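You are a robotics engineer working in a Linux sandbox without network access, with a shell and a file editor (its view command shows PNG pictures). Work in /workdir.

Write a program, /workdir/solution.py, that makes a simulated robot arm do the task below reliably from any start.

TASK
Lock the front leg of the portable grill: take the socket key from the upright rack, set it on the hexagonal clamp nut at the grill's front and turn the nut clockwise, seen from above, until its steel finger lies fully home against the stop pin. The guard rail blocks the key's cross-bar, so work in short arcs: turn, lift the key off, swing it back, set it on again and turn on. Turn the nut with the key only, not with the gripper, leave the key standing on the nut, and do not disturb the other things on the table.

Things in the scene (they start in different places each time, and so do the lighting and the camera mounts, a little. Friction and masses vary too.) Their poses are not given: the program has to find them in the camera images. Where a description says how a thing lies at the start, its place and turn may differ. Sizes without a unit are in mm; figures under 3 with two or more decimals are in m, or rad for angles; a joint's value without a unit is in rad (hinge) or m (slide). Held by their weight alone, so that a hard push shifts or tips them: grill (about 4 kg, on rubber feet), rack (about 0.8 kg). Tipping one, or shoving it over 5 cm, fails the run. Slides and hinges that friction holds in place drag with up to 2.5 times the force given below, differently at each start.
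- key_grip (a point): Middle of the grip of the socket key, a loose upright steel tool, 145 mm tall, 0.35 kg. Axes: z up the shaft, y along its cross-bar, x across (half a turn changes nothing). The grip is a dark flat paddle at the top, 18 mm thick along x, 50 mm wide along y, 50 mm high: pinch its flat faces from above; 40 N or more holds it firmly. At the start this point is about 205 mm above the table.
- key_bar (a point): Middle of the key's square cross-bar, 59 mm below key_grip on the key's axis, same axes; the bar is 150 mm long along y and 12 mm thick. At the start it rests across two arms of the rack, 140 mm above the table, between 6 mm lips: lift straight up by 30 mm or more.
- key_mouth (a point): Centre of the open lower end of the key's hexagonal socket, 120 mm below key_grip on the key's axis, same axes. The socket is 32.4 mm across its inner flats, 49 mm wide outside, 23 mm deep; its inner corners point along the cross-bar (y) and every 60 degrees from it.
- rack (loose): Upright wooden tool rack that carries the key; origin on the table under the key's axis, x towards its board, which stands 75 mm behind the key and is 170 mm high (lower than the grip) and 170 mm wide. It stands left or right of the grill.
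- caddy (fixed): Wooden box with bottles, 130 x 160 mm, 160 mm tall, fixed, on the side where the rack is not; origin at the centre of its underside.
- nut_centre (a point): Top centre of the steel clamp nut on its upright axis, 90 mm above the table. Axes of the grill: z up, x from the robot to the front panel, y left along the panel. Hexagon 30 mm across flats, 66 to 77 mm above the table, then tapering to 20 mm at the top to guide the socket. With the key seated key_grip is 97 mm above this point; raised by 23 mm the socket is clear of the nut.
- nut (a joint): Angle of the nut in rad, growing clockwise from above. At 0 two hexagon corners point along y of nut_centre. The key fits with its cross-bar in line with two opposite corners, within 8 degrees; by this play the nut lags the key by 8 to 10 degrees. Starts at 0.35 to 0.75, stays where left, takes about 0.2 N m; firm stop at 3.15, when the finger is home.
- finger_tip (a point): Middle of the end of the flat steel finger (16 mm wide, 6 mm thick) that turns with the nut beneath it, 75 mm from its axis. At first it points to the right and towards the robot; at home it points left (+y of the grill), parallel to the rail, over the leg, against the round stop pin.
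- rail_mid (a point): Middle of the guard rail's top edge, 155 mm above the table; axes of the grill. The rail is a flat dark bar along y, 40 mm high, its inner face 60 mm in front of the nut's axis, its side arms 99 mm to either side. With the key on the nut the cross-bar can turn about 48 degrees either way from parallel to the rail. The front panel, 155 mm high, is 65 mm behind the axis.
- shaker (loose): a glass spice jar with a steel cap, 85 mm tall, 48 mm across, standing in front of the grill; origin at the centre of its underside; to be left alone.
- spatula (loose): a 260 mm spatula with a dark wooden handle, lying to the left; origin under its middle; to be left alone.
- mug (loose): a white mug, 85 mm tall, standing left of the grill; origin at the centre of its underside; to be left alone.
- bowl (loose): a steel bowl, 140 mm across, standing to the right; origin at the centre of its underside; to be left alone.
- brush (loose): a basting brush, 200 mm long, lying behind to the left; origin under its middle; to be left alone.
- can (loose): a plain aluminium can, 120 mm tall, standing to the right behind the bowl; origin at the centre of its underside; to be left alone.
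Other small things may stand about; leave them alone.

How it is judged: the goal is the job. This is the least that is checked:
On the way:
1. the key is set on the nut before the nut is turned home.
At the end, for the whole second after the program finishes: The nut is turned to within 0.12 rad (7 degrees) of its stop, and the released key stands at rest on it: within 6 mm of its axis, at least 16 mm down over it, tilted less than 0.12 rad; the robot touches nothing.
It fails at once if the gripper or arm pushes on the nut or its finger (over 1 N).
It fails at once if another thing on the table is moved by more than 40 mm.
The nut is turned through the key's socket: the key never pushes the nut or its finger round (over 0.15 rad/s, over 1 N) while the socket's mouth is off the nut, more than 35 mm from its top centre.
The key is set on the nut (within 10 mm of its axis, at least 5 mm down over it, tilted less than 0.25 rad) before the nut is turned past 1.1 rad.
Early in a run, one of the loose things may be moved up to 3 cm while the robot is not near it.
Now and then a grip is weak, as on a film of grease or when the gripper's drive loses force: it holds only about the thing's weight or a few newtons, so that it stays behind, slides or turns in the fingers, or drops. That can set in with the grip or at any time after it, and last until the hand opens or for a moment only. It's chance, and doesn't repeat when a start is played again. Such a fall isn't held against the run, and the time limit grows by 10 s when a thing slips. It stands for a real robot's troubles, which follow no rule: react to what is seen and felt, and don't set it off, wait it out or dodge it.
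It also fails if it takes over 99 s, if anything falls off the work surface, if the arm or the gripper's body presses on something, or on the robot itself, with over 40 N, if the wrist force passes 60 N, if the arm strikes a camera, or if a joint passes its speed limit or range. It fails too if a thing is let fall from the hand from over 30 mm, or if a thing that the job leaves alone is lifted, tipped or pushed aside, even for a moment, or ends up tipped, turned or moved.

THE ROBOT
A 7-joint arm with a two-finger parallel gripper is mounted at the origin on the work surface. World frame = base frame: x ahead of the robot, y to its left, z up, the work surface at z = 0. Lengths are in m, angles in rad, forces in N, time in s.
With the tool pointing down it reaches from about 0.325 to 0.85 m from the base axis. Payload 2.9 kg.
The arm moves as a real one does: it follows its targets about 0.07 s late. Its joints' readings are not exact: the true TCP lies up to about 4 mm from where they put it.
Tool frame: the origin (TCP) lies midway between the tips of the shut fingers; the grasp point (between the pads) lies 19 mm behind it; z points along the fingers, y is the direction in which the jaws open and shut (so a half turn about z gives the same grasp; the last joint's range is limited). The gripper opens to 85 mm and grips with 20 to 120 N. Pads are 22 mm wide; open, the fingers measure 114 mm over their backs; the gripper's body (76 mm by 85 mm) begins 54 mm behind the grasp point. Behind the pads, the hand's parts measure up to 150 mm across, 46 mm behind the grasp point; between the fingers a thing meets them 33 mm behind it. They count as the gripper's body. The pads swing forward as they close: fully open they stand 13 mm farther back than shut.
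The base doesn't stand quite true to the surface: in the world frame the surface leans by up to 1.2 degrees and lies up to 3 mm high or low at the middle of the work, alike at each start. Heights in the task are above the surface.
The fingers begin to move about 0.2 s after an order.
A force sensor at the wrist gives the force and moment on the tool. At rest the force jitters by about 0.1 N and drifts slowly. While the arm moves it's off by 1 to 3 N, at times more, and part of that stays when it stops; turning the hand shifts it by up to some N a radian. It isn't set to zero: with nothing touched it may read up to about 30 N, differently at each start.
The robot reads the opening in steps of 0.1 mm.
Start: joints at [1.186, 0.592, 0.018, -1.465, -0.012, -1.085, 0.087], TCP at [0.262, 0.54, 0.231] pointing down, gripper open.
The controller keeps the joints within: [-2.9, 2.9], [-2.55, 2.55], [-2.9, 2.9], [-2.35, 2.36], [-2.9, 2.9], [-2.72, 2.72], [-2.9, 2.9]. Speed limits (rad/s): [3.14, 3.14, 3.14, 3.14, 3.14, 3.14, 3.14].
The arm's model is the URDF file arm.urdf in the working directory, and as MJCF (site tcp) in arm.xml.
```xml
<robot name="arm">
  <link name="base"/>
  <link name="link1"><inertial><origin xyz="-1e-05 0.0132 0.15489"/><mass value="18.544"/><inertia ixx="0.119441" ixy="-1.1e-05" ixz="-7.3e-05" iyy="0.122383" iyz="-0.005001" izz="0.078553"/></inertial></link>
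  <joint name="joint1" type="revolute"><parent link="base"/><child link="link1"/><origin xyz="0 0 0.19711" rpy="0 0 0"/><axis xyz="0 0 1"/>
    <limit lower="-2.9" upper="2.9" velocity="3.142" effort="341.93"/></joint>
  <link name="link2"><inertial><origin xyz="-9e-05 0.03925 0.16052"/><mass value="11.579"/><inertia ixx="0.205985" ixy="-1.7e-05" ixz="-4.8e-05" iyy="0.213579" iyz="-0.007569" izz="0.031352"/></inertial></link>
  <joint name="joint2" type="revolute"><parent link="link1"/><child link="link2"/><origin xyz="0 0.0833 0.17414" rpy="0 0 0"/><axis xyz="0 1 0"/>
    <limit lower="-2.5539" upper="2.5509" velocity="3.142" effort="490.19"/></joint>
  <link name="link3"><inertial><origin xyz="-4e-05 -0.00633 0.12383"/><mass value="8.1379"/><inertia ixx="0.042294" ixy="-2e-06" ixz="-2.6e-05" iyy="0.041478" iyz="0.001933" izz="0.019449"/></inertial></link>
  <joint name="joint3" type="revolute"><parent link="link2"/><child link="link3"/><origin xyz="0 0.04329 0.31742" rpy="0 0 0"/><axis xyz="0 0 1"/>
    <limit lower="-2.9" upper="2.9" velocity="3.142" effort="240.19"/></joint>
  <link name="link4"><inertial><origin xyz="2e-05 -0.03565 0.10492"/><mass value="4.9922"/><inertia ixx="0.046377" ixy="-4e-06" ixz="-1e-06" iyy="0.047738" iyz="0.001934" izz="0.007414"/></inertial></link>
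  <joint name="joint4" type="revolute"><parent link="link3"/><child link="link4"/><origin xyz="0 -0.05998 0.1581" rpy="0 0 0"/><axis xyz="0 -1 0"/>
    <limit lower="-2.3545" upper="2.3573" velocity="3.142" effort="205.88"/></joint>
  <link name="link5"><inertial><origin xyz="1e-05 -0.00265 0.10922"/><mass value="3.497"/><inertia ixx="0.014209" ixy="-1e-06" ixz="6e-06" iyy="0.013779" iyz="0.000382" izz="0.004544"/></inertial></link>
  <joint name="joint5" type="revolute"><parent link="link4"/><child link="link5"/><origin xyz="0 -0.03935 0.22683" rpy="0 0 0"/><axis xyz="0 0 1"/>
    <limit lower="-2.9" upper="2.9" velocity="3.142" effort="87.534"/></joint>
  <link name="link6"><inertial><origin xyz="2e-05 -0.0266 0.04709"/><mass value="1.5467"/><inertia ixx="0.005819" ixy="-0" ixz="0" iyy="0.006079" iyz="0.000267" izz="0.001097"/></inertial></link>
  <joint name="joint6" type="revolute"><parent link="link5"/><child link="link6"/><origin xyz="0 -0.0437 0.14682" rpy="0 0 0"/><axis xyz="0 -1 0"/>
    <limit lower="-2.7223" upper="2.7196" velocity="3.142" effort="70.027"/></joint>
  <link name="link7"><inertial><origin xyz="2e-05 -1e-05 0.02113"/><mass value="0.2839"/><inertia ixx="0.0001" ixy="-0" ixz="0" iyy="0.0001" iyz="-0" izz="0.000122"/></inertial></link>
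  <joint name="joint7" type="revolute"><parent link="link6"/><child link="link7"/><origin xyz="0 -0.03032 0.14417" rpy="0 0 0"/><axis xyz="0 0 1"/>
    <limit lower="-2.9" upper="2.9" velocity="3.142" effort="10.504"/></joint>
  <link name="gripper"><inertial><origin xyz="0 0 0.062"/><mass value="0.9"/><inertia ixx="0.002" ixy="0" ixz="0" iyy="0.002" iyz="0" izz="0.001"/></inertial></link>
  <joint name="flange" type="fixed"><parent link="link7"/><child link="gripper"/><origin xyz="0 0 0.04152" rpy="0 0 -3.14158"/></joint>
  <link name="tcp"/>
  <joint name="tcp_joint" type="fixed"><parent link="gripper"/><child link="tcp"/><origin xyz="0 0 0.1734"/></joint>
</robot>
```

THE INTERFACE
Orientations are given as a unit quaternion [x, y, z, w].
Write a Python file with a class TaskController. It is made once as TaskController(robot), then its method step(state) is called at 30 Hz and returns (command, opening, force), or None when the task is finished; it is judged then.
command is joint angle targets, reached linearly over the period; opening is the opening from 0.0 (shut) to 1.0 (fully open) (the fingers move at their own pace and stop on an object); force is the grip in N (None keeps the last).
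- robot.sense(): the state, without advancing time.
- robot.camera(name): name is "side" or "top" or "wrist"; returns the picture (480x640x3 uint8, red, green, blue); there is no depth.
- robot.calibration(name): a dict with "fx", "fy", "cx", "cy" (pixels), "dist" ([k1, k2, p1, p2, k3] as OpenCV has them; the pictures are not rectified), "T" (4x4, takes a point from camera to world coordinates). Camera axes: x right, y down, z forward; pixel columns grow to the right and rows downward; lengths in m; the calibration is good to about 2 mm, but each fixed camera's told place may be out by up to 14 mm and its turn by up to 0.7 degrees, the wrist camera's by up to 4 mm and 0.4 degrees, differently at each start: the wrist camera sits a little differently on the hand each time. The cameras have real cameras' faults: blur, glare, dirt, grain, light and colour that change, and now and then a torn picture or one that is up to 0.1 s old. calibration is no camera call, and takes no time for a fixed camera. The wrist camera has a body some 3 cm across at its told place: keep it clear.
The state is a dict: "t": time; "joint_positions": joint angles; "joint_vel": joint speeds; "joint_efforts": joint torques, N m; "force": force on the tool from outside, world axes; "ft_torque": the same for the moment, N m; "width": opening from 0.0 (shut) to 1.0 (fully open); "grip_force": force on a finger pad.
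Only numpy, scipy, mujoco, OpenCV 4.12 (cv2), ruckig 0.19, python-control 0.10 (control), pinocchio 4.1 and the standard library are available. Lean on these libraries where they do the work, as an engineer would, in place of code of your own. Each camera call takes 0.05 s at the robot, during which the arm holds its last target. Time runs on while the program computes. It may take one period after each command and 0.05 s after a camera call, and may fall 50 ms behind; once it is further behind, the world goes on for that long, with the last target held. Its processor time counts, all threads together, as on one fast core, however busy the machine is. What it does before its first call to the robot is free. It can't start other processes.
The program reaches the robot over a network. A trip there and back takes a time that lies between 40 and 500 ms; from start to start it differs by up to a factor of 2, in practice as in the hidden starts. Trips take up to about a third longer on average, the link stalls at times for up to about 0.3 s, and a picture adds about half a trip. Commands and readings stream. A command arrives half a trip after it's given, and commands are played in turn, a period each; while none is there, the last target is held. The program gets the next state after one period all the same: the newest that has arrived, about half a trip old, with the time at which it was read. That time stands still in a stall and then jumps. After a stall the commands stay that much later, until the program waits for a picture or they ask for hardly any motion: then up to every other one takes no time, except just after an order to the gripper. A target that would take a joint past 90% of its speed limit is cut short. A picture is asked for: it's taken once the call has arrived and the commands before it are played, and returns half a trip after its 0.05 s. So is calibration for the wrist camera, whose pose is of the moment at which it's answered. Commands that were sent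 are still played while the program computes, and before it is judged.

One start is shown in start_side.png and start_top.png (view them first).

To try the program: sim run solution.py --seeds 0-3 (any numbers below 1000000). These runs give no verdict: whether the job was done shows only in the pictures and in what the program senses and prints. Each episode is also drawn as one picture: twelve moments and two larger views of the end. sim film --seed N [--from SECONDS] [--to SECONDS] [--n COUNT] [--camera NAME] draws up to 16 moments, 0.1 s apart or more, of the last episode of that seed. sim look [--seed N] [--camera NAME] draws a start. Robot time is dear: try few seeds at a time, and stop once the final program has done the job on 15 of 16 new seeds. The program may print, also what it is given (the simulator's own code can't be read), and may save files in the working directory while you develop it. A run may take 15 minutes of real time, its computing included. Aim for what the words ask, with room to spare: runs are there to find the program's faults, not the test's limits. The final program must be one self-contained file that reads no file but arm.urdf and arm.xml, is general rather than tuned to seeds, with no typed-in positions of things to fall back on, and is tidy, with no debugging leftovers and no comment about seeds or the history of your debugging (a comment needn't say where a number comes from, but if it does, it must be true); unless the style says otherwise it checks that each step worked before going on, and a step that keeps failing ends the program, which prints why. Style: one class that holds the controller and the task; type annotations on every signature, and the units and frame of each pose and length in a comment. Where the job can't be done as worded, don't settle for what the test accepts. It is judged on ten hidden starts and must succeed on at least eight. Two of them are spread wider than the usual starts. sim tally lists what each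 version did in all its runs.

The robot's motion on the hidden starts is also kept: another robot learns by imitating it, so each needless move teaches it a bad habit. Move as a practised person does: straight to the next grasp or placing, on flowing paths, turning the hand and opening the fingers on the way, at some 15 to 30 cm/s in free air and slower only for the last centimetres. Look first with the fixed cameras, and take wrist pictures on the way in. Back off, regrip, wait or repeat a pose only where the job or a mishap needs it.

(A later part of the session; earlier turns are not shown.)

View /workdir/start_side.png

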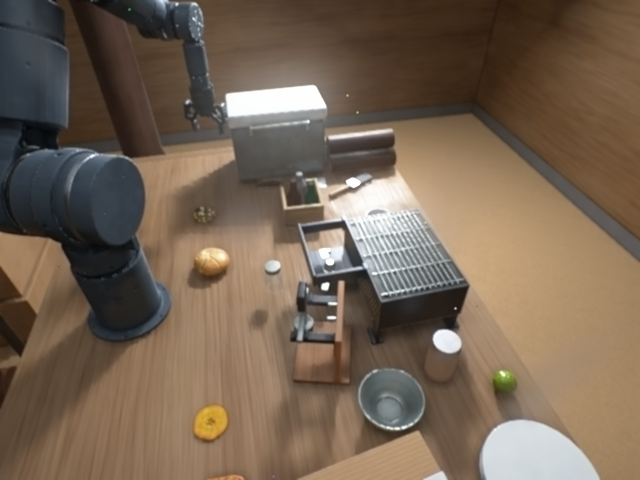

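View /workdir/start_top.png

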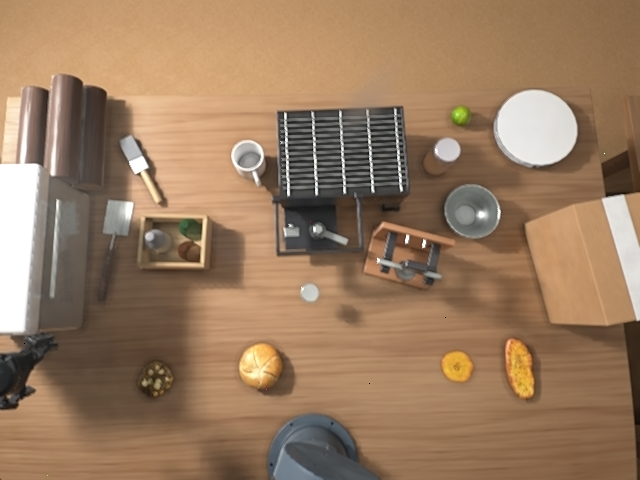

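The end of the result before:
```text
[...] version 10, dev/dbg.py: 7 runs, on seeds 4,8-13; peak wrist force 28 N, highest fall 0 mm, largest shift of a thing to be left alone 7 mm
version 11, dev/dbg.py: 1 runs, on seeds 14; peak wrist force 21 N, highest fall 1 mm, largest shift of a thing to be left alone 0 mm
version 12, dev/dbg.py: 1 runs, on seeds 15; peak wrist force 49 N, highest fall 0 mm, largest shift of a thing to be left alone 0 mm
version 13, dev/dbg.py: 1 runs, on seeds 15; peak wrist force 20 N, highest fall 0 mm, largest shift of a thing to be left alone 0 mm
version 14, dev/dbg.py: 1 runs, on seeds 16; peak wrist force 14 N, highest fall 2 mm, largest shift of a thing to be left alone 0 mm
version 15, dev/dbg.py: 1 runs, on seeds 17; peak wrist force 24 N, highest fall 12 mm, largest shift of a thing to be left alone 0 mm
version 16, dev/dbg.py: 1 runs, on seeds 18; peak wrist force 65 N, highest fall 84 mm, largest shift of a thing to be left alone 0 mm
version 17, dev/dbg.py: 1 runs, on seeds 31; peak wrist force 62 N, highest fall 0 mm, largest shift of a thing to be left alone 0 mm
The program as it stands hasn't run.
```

```bash
cd /workdir && sim --help; sim tally --help; cat dev/out.txt; ls; ls -la runs* 2>/dev/null | head -50; sed -n 662,712p solution.py; cat dev/dbg_tail.py dev/fault.py
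```

```text
usage: sim [-h] {run,look,film,tally} ...

positional arguments:
  {run,look,film,tally}

options:
  -h, --help            show this help message and exit
usage: sim tally [-h] [program]

positional arguments:
  program

options:
  -h, --help  show this help message and exit
seed 31: stopped at 6.86 s: the force at the wrist passed 60 N (6.86 s, 0.18 s of it while the program computed)
  peaks (forces smoothed over 0.04 s; joint_speed as a share of its limit): {'wrist_N': 62.49, 'joint_speed': 0.51}
  printed:
    id 0.321660
seed 31 drawn, picture: /workdir/pics/film_29_31.png
1 run
arm.urdf
arm.xml
dev
pics
solution.py
start_side.png
start_top.png
    def _tare(self) -> None:
        """Take the present reading as zero."""
        self.bias = self._wrench()[0]

    def _load(self) -> Array:
        """Force and moment on the tool since the last tare (N, N m; world axes)."""
        reading, turn = self._wrench()
        return ((reading - self.bias).reshape(2, 3) @ turn.T).ravel()

    def _side_force(self) -> Array:
        """The force on the mouth (N, world x and y), read from the moment, which is much steadier."""
        moment = self._load()[3:]
        return np.array([-moment[1], moment[0]]) / SENSOR_TO_MOUTH

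    # ------------------------------------------------------------------ models

    @staticmethod
    def _box(x0: float, x1: float, y0: float, y1: float, z0: float, z1: float) -> Prism:
        """A box between these bounds (mm, own frame)."""
        return np.array([(x0, y0), (x1, y0), (x1, y1), (x0, y1)]) / 1000, z0 / 1000, z1 / 1000

    @staticmethod
    def _disc(x: float, y: float, radius: float, z0: float, z1: float, sides: int = 16) -> Prism:
        """An upright regular prism with a corner along y (mm, own frame)."""
        angles = np.arange(sides) * 2 * np.pi / sides
        outline = np.c_[x - radius * np.sin(angles), y + radius * np.cos(angles)]
        return outline / 1000, z0 / 1000, z1 / 1000

    @staticmethod
    def _shape(prisms: Sequence[Prism], spacing: float) -> Shape:
        """Points about spacing (m) apart along the prisms' edges, with each edge's direction and
        the normals of its two faces, and the planes that bound each prism."""
        rows, solids = [], []
        up = np.array([0.0, 0.0, 1.0])
        for outline, z0, z1 in prisms:
            corners = np.c_[outline, np.zeros(len(outline))]
            sides = np.roll(corners, -1, axis=0) - corners
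            normals = np.cross(sides, up) / np.linalg.norm(sides, axis=1, keepdims=True)
            solids.append(np.r_[np.c_[normals, (normals * corners).sum(1)], [[*up, z1], [*-up, -z0]]])
            for i, (corner, side, normal) in enumerate(zip(corners, sides, normals)):
                for origin, edge, other, gap in ((corner + z1 * up, side, up, spacing),
                                                 (corner + z0 * up, side, -up, spacing),
                                                 (corner + z0 * up, (z1 - z0) * up, normals[i - 1], 3 * spacing)):
                    length = np.linalg.norm(edge)
                    count = max(round(length / gap), int(other[2] != 0))
                    rows += [(origin + edge * (k + 0.5) / count, edge / length, normal, other)
                             for k in range(count)]
        table = np.array(rows)
        return {"points": table[:, 0], "along": table[:, 1], "faces": table[:, 2:], "solids": solids}

    def _build_shapes(self) -> None:

import pickle as _pk, time as _tm, sys as _sys
_Base=TaskController
class _Rob:
    def __init__(s,r,L): s.r=r; s.L=L
    def camera(s,n):
        p=s.r.camera(n); s.L['pics'].append((n,p,s.r.sense())); return p
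    def calibration(s,n):
        c=s.r.calibration(n); s.L['cal'][n]=c; return c
    def sense(s): return s.r.sense()
class TaskController(_Base):
    def __init__(s,robot):
        s.L=dict(pics=[],cal={},log=[],fits=[]); super().__init__(_Rob(robot,s.L)); s.ph=''
    def _fit(s,view,shape,start,spread,reaches,cover=()):
        p,m=super()._fit(view,shape,start,spread,reaches,cover)
        n=[k for k,v in s.shapes.items() if v is shape][0]
        o=s._visible(view,shape,p,cover)
        s.L['fits'].append((len(s.L['pics'])-1,n,p,m,s._project(view,p,o['points']),start,view['T'].copy()))
        return p,m
    def _slide(s,v):
        r=super()._slide(v); s.L.setdefault('shift',[]).append(None if r is None else round(float(r)*1e3,1)); return r
    def step(s,st):
        t=_tm.process_time()
        try: r=super().step(st)
        except Exception as e:
            import traceback; print(traceback.format_exc()); r=None
        g=s.job; ph=[]
        while g is not None and hasattr(g,'gi_code'): ph.append(g.gi_code.co_name); g=g.gi_yieldfrom
        s.L['log'].append(dict(st=st,q=s.joints.copy(),op=s.opening,ph='/'.join(ph[1:]),load=s._load(),held=s.held.copy(),grill=s.grill.copy(),nut=s.nut,cpu=_tm.process_time()-t,mount=s.mount.copy()))
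        if len(s.L['log'])==1: s.id=f'{s.L["cal"]["top"]["T"][0,3]:.6f}'; print('id',s.id)
        if r is None or len(s.L['log'])%60==0 or (np.linalg.norm(s.L['log'][-1]['load'][:3])>35 and len(s.L['log'])%3==0):
            with open(f'/workdir/dev/log/new_{s.id}_0.pkl','wb') as f: _pk.dump(s.L,f)
        return r

_B3=TaskController
class TaskController(_B3):
    def step(s,st):
        r=super().step(st)
        if r is None: return r
        if not hasattr(s,'cnt'): s.cnt={}; s.last=None; s.k=0
        ph=s.L['log'][-1]['ph'].split('/'); ph=ph[1] if len(ph)>1 else ''
        if ph!=s.last: s.cnt[ph]=s.cnt.get(ph,0)+1; s.k=0; s.last=ph
        s.k+=1
        for p,n,a,b,op in FAULTS:
            if ph==p and s.cnt[p]==n and s.k==a: s.until=(len(s.L['log'])+b,op)
        if hasattr(s,'until') and len(s.L['log'])<s.until[0] and r[1]==0: return r[0],s.until[1],r[2]
        return r
```

```bash
cd /tmp/bash_jobs.*/ && grep -rh -B1 "peaks" --include=stdout . | grep -v "^--" | cut -c1-260 | paste - - | sort -u | head -70; ls /workdir/pics
```

```text
film_11_2.png
film_11_3.png
film_15_4.png
film_15_5.png
film_15_6.png
film_15_7.png
film_16_4.png
film_22_10.png
film_22_11.png
film_22_12.png
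film_22_13.png
film_22_8.png
film_22_9.png
film_23_14.png
film_24_15.png
film_25_15.png
film_26_16.png
film_27_17.png
film_28_18.png
film_29_31.png
film_4_0.png
film_4_1.png
film_5_1.png
film_6_1.png
film_7_0.png
film_8_0.png
film_9_0.png
look_1.png
look_10.png
look_11.png
look_12.png
look_13.png
look_14.png
look_15.png
look_16.png
look_17.png
look_18.png
look_19.png
look_2.png
look_20.png
look_21.png
look_22.png
look_23.png
look_24.png
look_25.png
look_26.png
look_27.png
look_28.png
look_29.png
look_3.png
look_30.png
look_31.png
look_32.png
look_33.png
look_34.png
look_35.png
look_36.png
look_37.png
look_38.png
look_39.png
look_4.png
look_40.png
look_41.png
look_42.png
look_43.png
look_44.png
look_45.png
look_46.png
look_47.png
look_48.png
look_5.png
look_6.png
look_7.png
look_8.png
look_9.png
part_0_4.png
part_1_4.png
part_2_4.png
part_3_18.png
part_4_31.png
part_5_31.png
```

```bash
cd /workdir; ls /tmp/bash_jobs.*/ | wc -l; grep -rl "wrist_N" /tmp/bash_jobs.* 2>/dev/null | head; ls dev/log; python - <<'E'
import pickle,cv2,numpy as np
for s in [4,8,9,10,11,12,13]:
    L=pickle.load(open(f'dev/log/{s}.pkl','rb'))
    print(s,[p[0] for p in L['pics']])
im=cv2.imread('pics/film_22_8.png'); print(im.shape)
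E
```

View /workdir/pics/film_22_8.png

```text
1
0.pkl
0x1.pkl
1.pkl
10.pkl
11.pkl
12.pkl
13.pkl
14.pkl
15.pkl
16.pkl
17.pkl
18.pkl
2.pkl
3.pkl
31.pkl
4.pkl
5.pkl
6.pkl
7.pkl
8.pkl
9.pkl
4 ['top', 'wrist', 'wrist', 'wrist', 'wrist', 'wrist']
8 ['top', 'wrist', 'wrist', 'wrist', 'wrist', 'wrist']
9 ['top', 'wrist', 'wrist', 'wrist', 'wrist', 'wrist']
10 ['top', 'wrist', 'wrist', 'wrist', 'wrist', 'wrist']
11 ['top', 'side', 'top', 'wrist', 'wrist', 'wrist', 'wrist', 'wrist']
12 ['top', 'wrist', 'wrist', 'wrist', 'wrist', 'wrist']
13 ['top', 'wrist', 'wrist', 'wrist', 'wrist', 'wrist']
(1125, 1200, 3)
```

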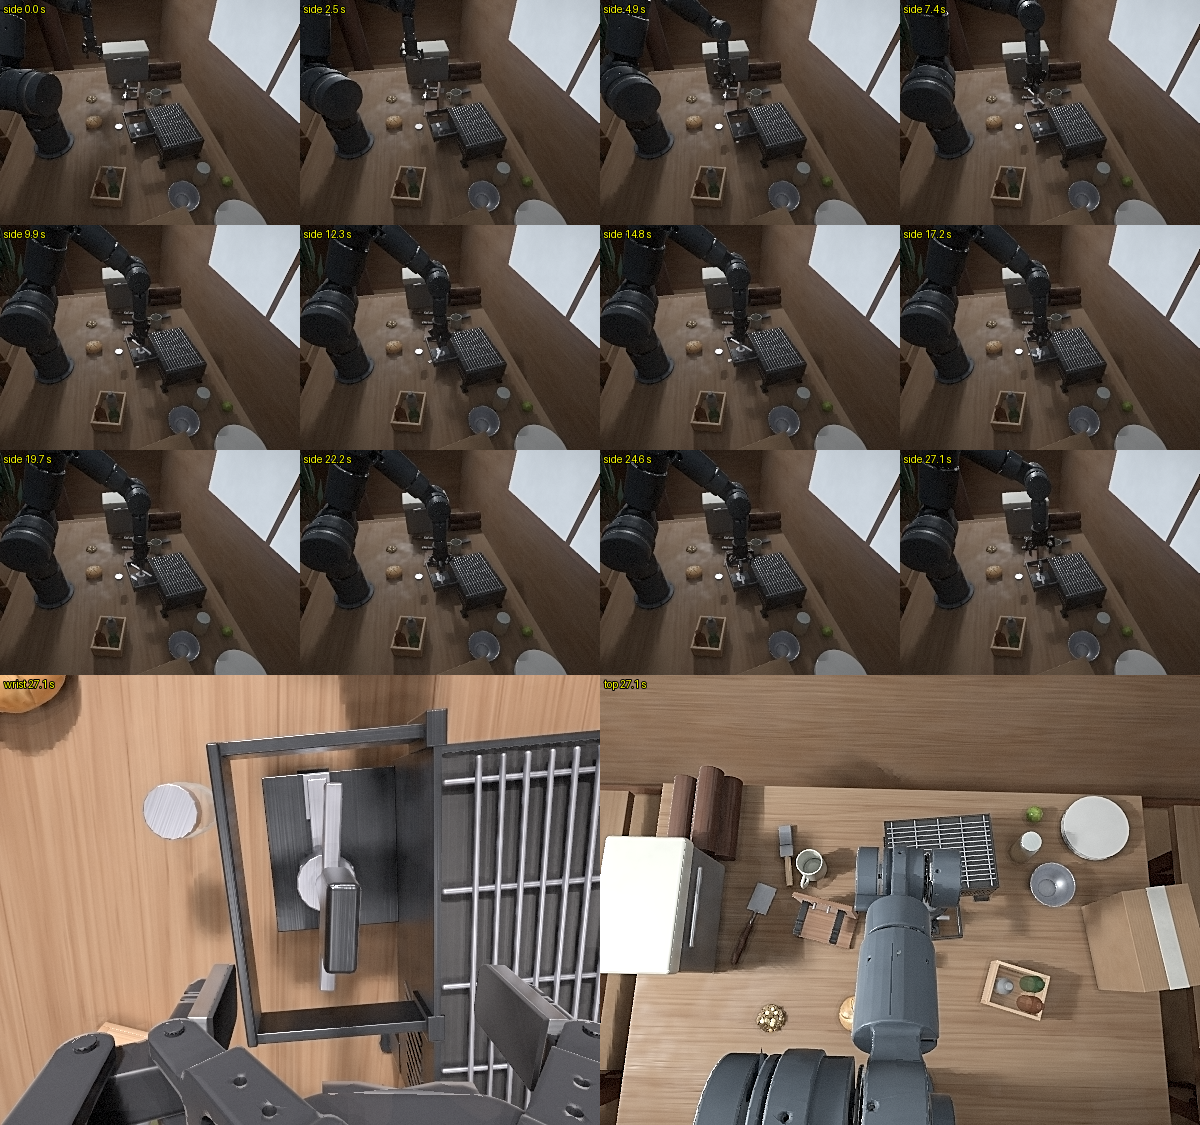

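```bash
cd /workdir; python - <<'E'
import pickle,cv2,numpy as np
out=[]
for s,f in [(4,16),(8,22),(9,22),(10,22),(11,22),(12,22),(13,22)]:
    L=pickle.load(open(f'dev/log/{s}.pkl','rb'))
    a=cv2.resize(L['pics'][0][1],(600,450),interpolation=cv2.INTER_AREA); b=cv2.imread(f'pics/film_{f}_{s}.png')[675:,600:]
    a=cv2.cvtColor(a,cv2.COLOR_RGB2GRAY).astype(float); b=cv2.cvtColor(b,cv2.COLOR_BGR2GRAY).astype(float)
    b*=np.median(a)/np.median(b)
    im=np.clip(np.dstack([a,a,b]),0,255).astype(np.uint8); cv2.putText(im,str(s),(10,50),0,1.2,(0,255,255),2); out.append(im)
out.append(out[0]*0);out.append(out[0]*0)
cv2.imwrite('dev/m.png',np.vstack([np.hstack(out[i:i+3]) for i in (0,3,6)]))
E
```

View /workdir/dev/m.png

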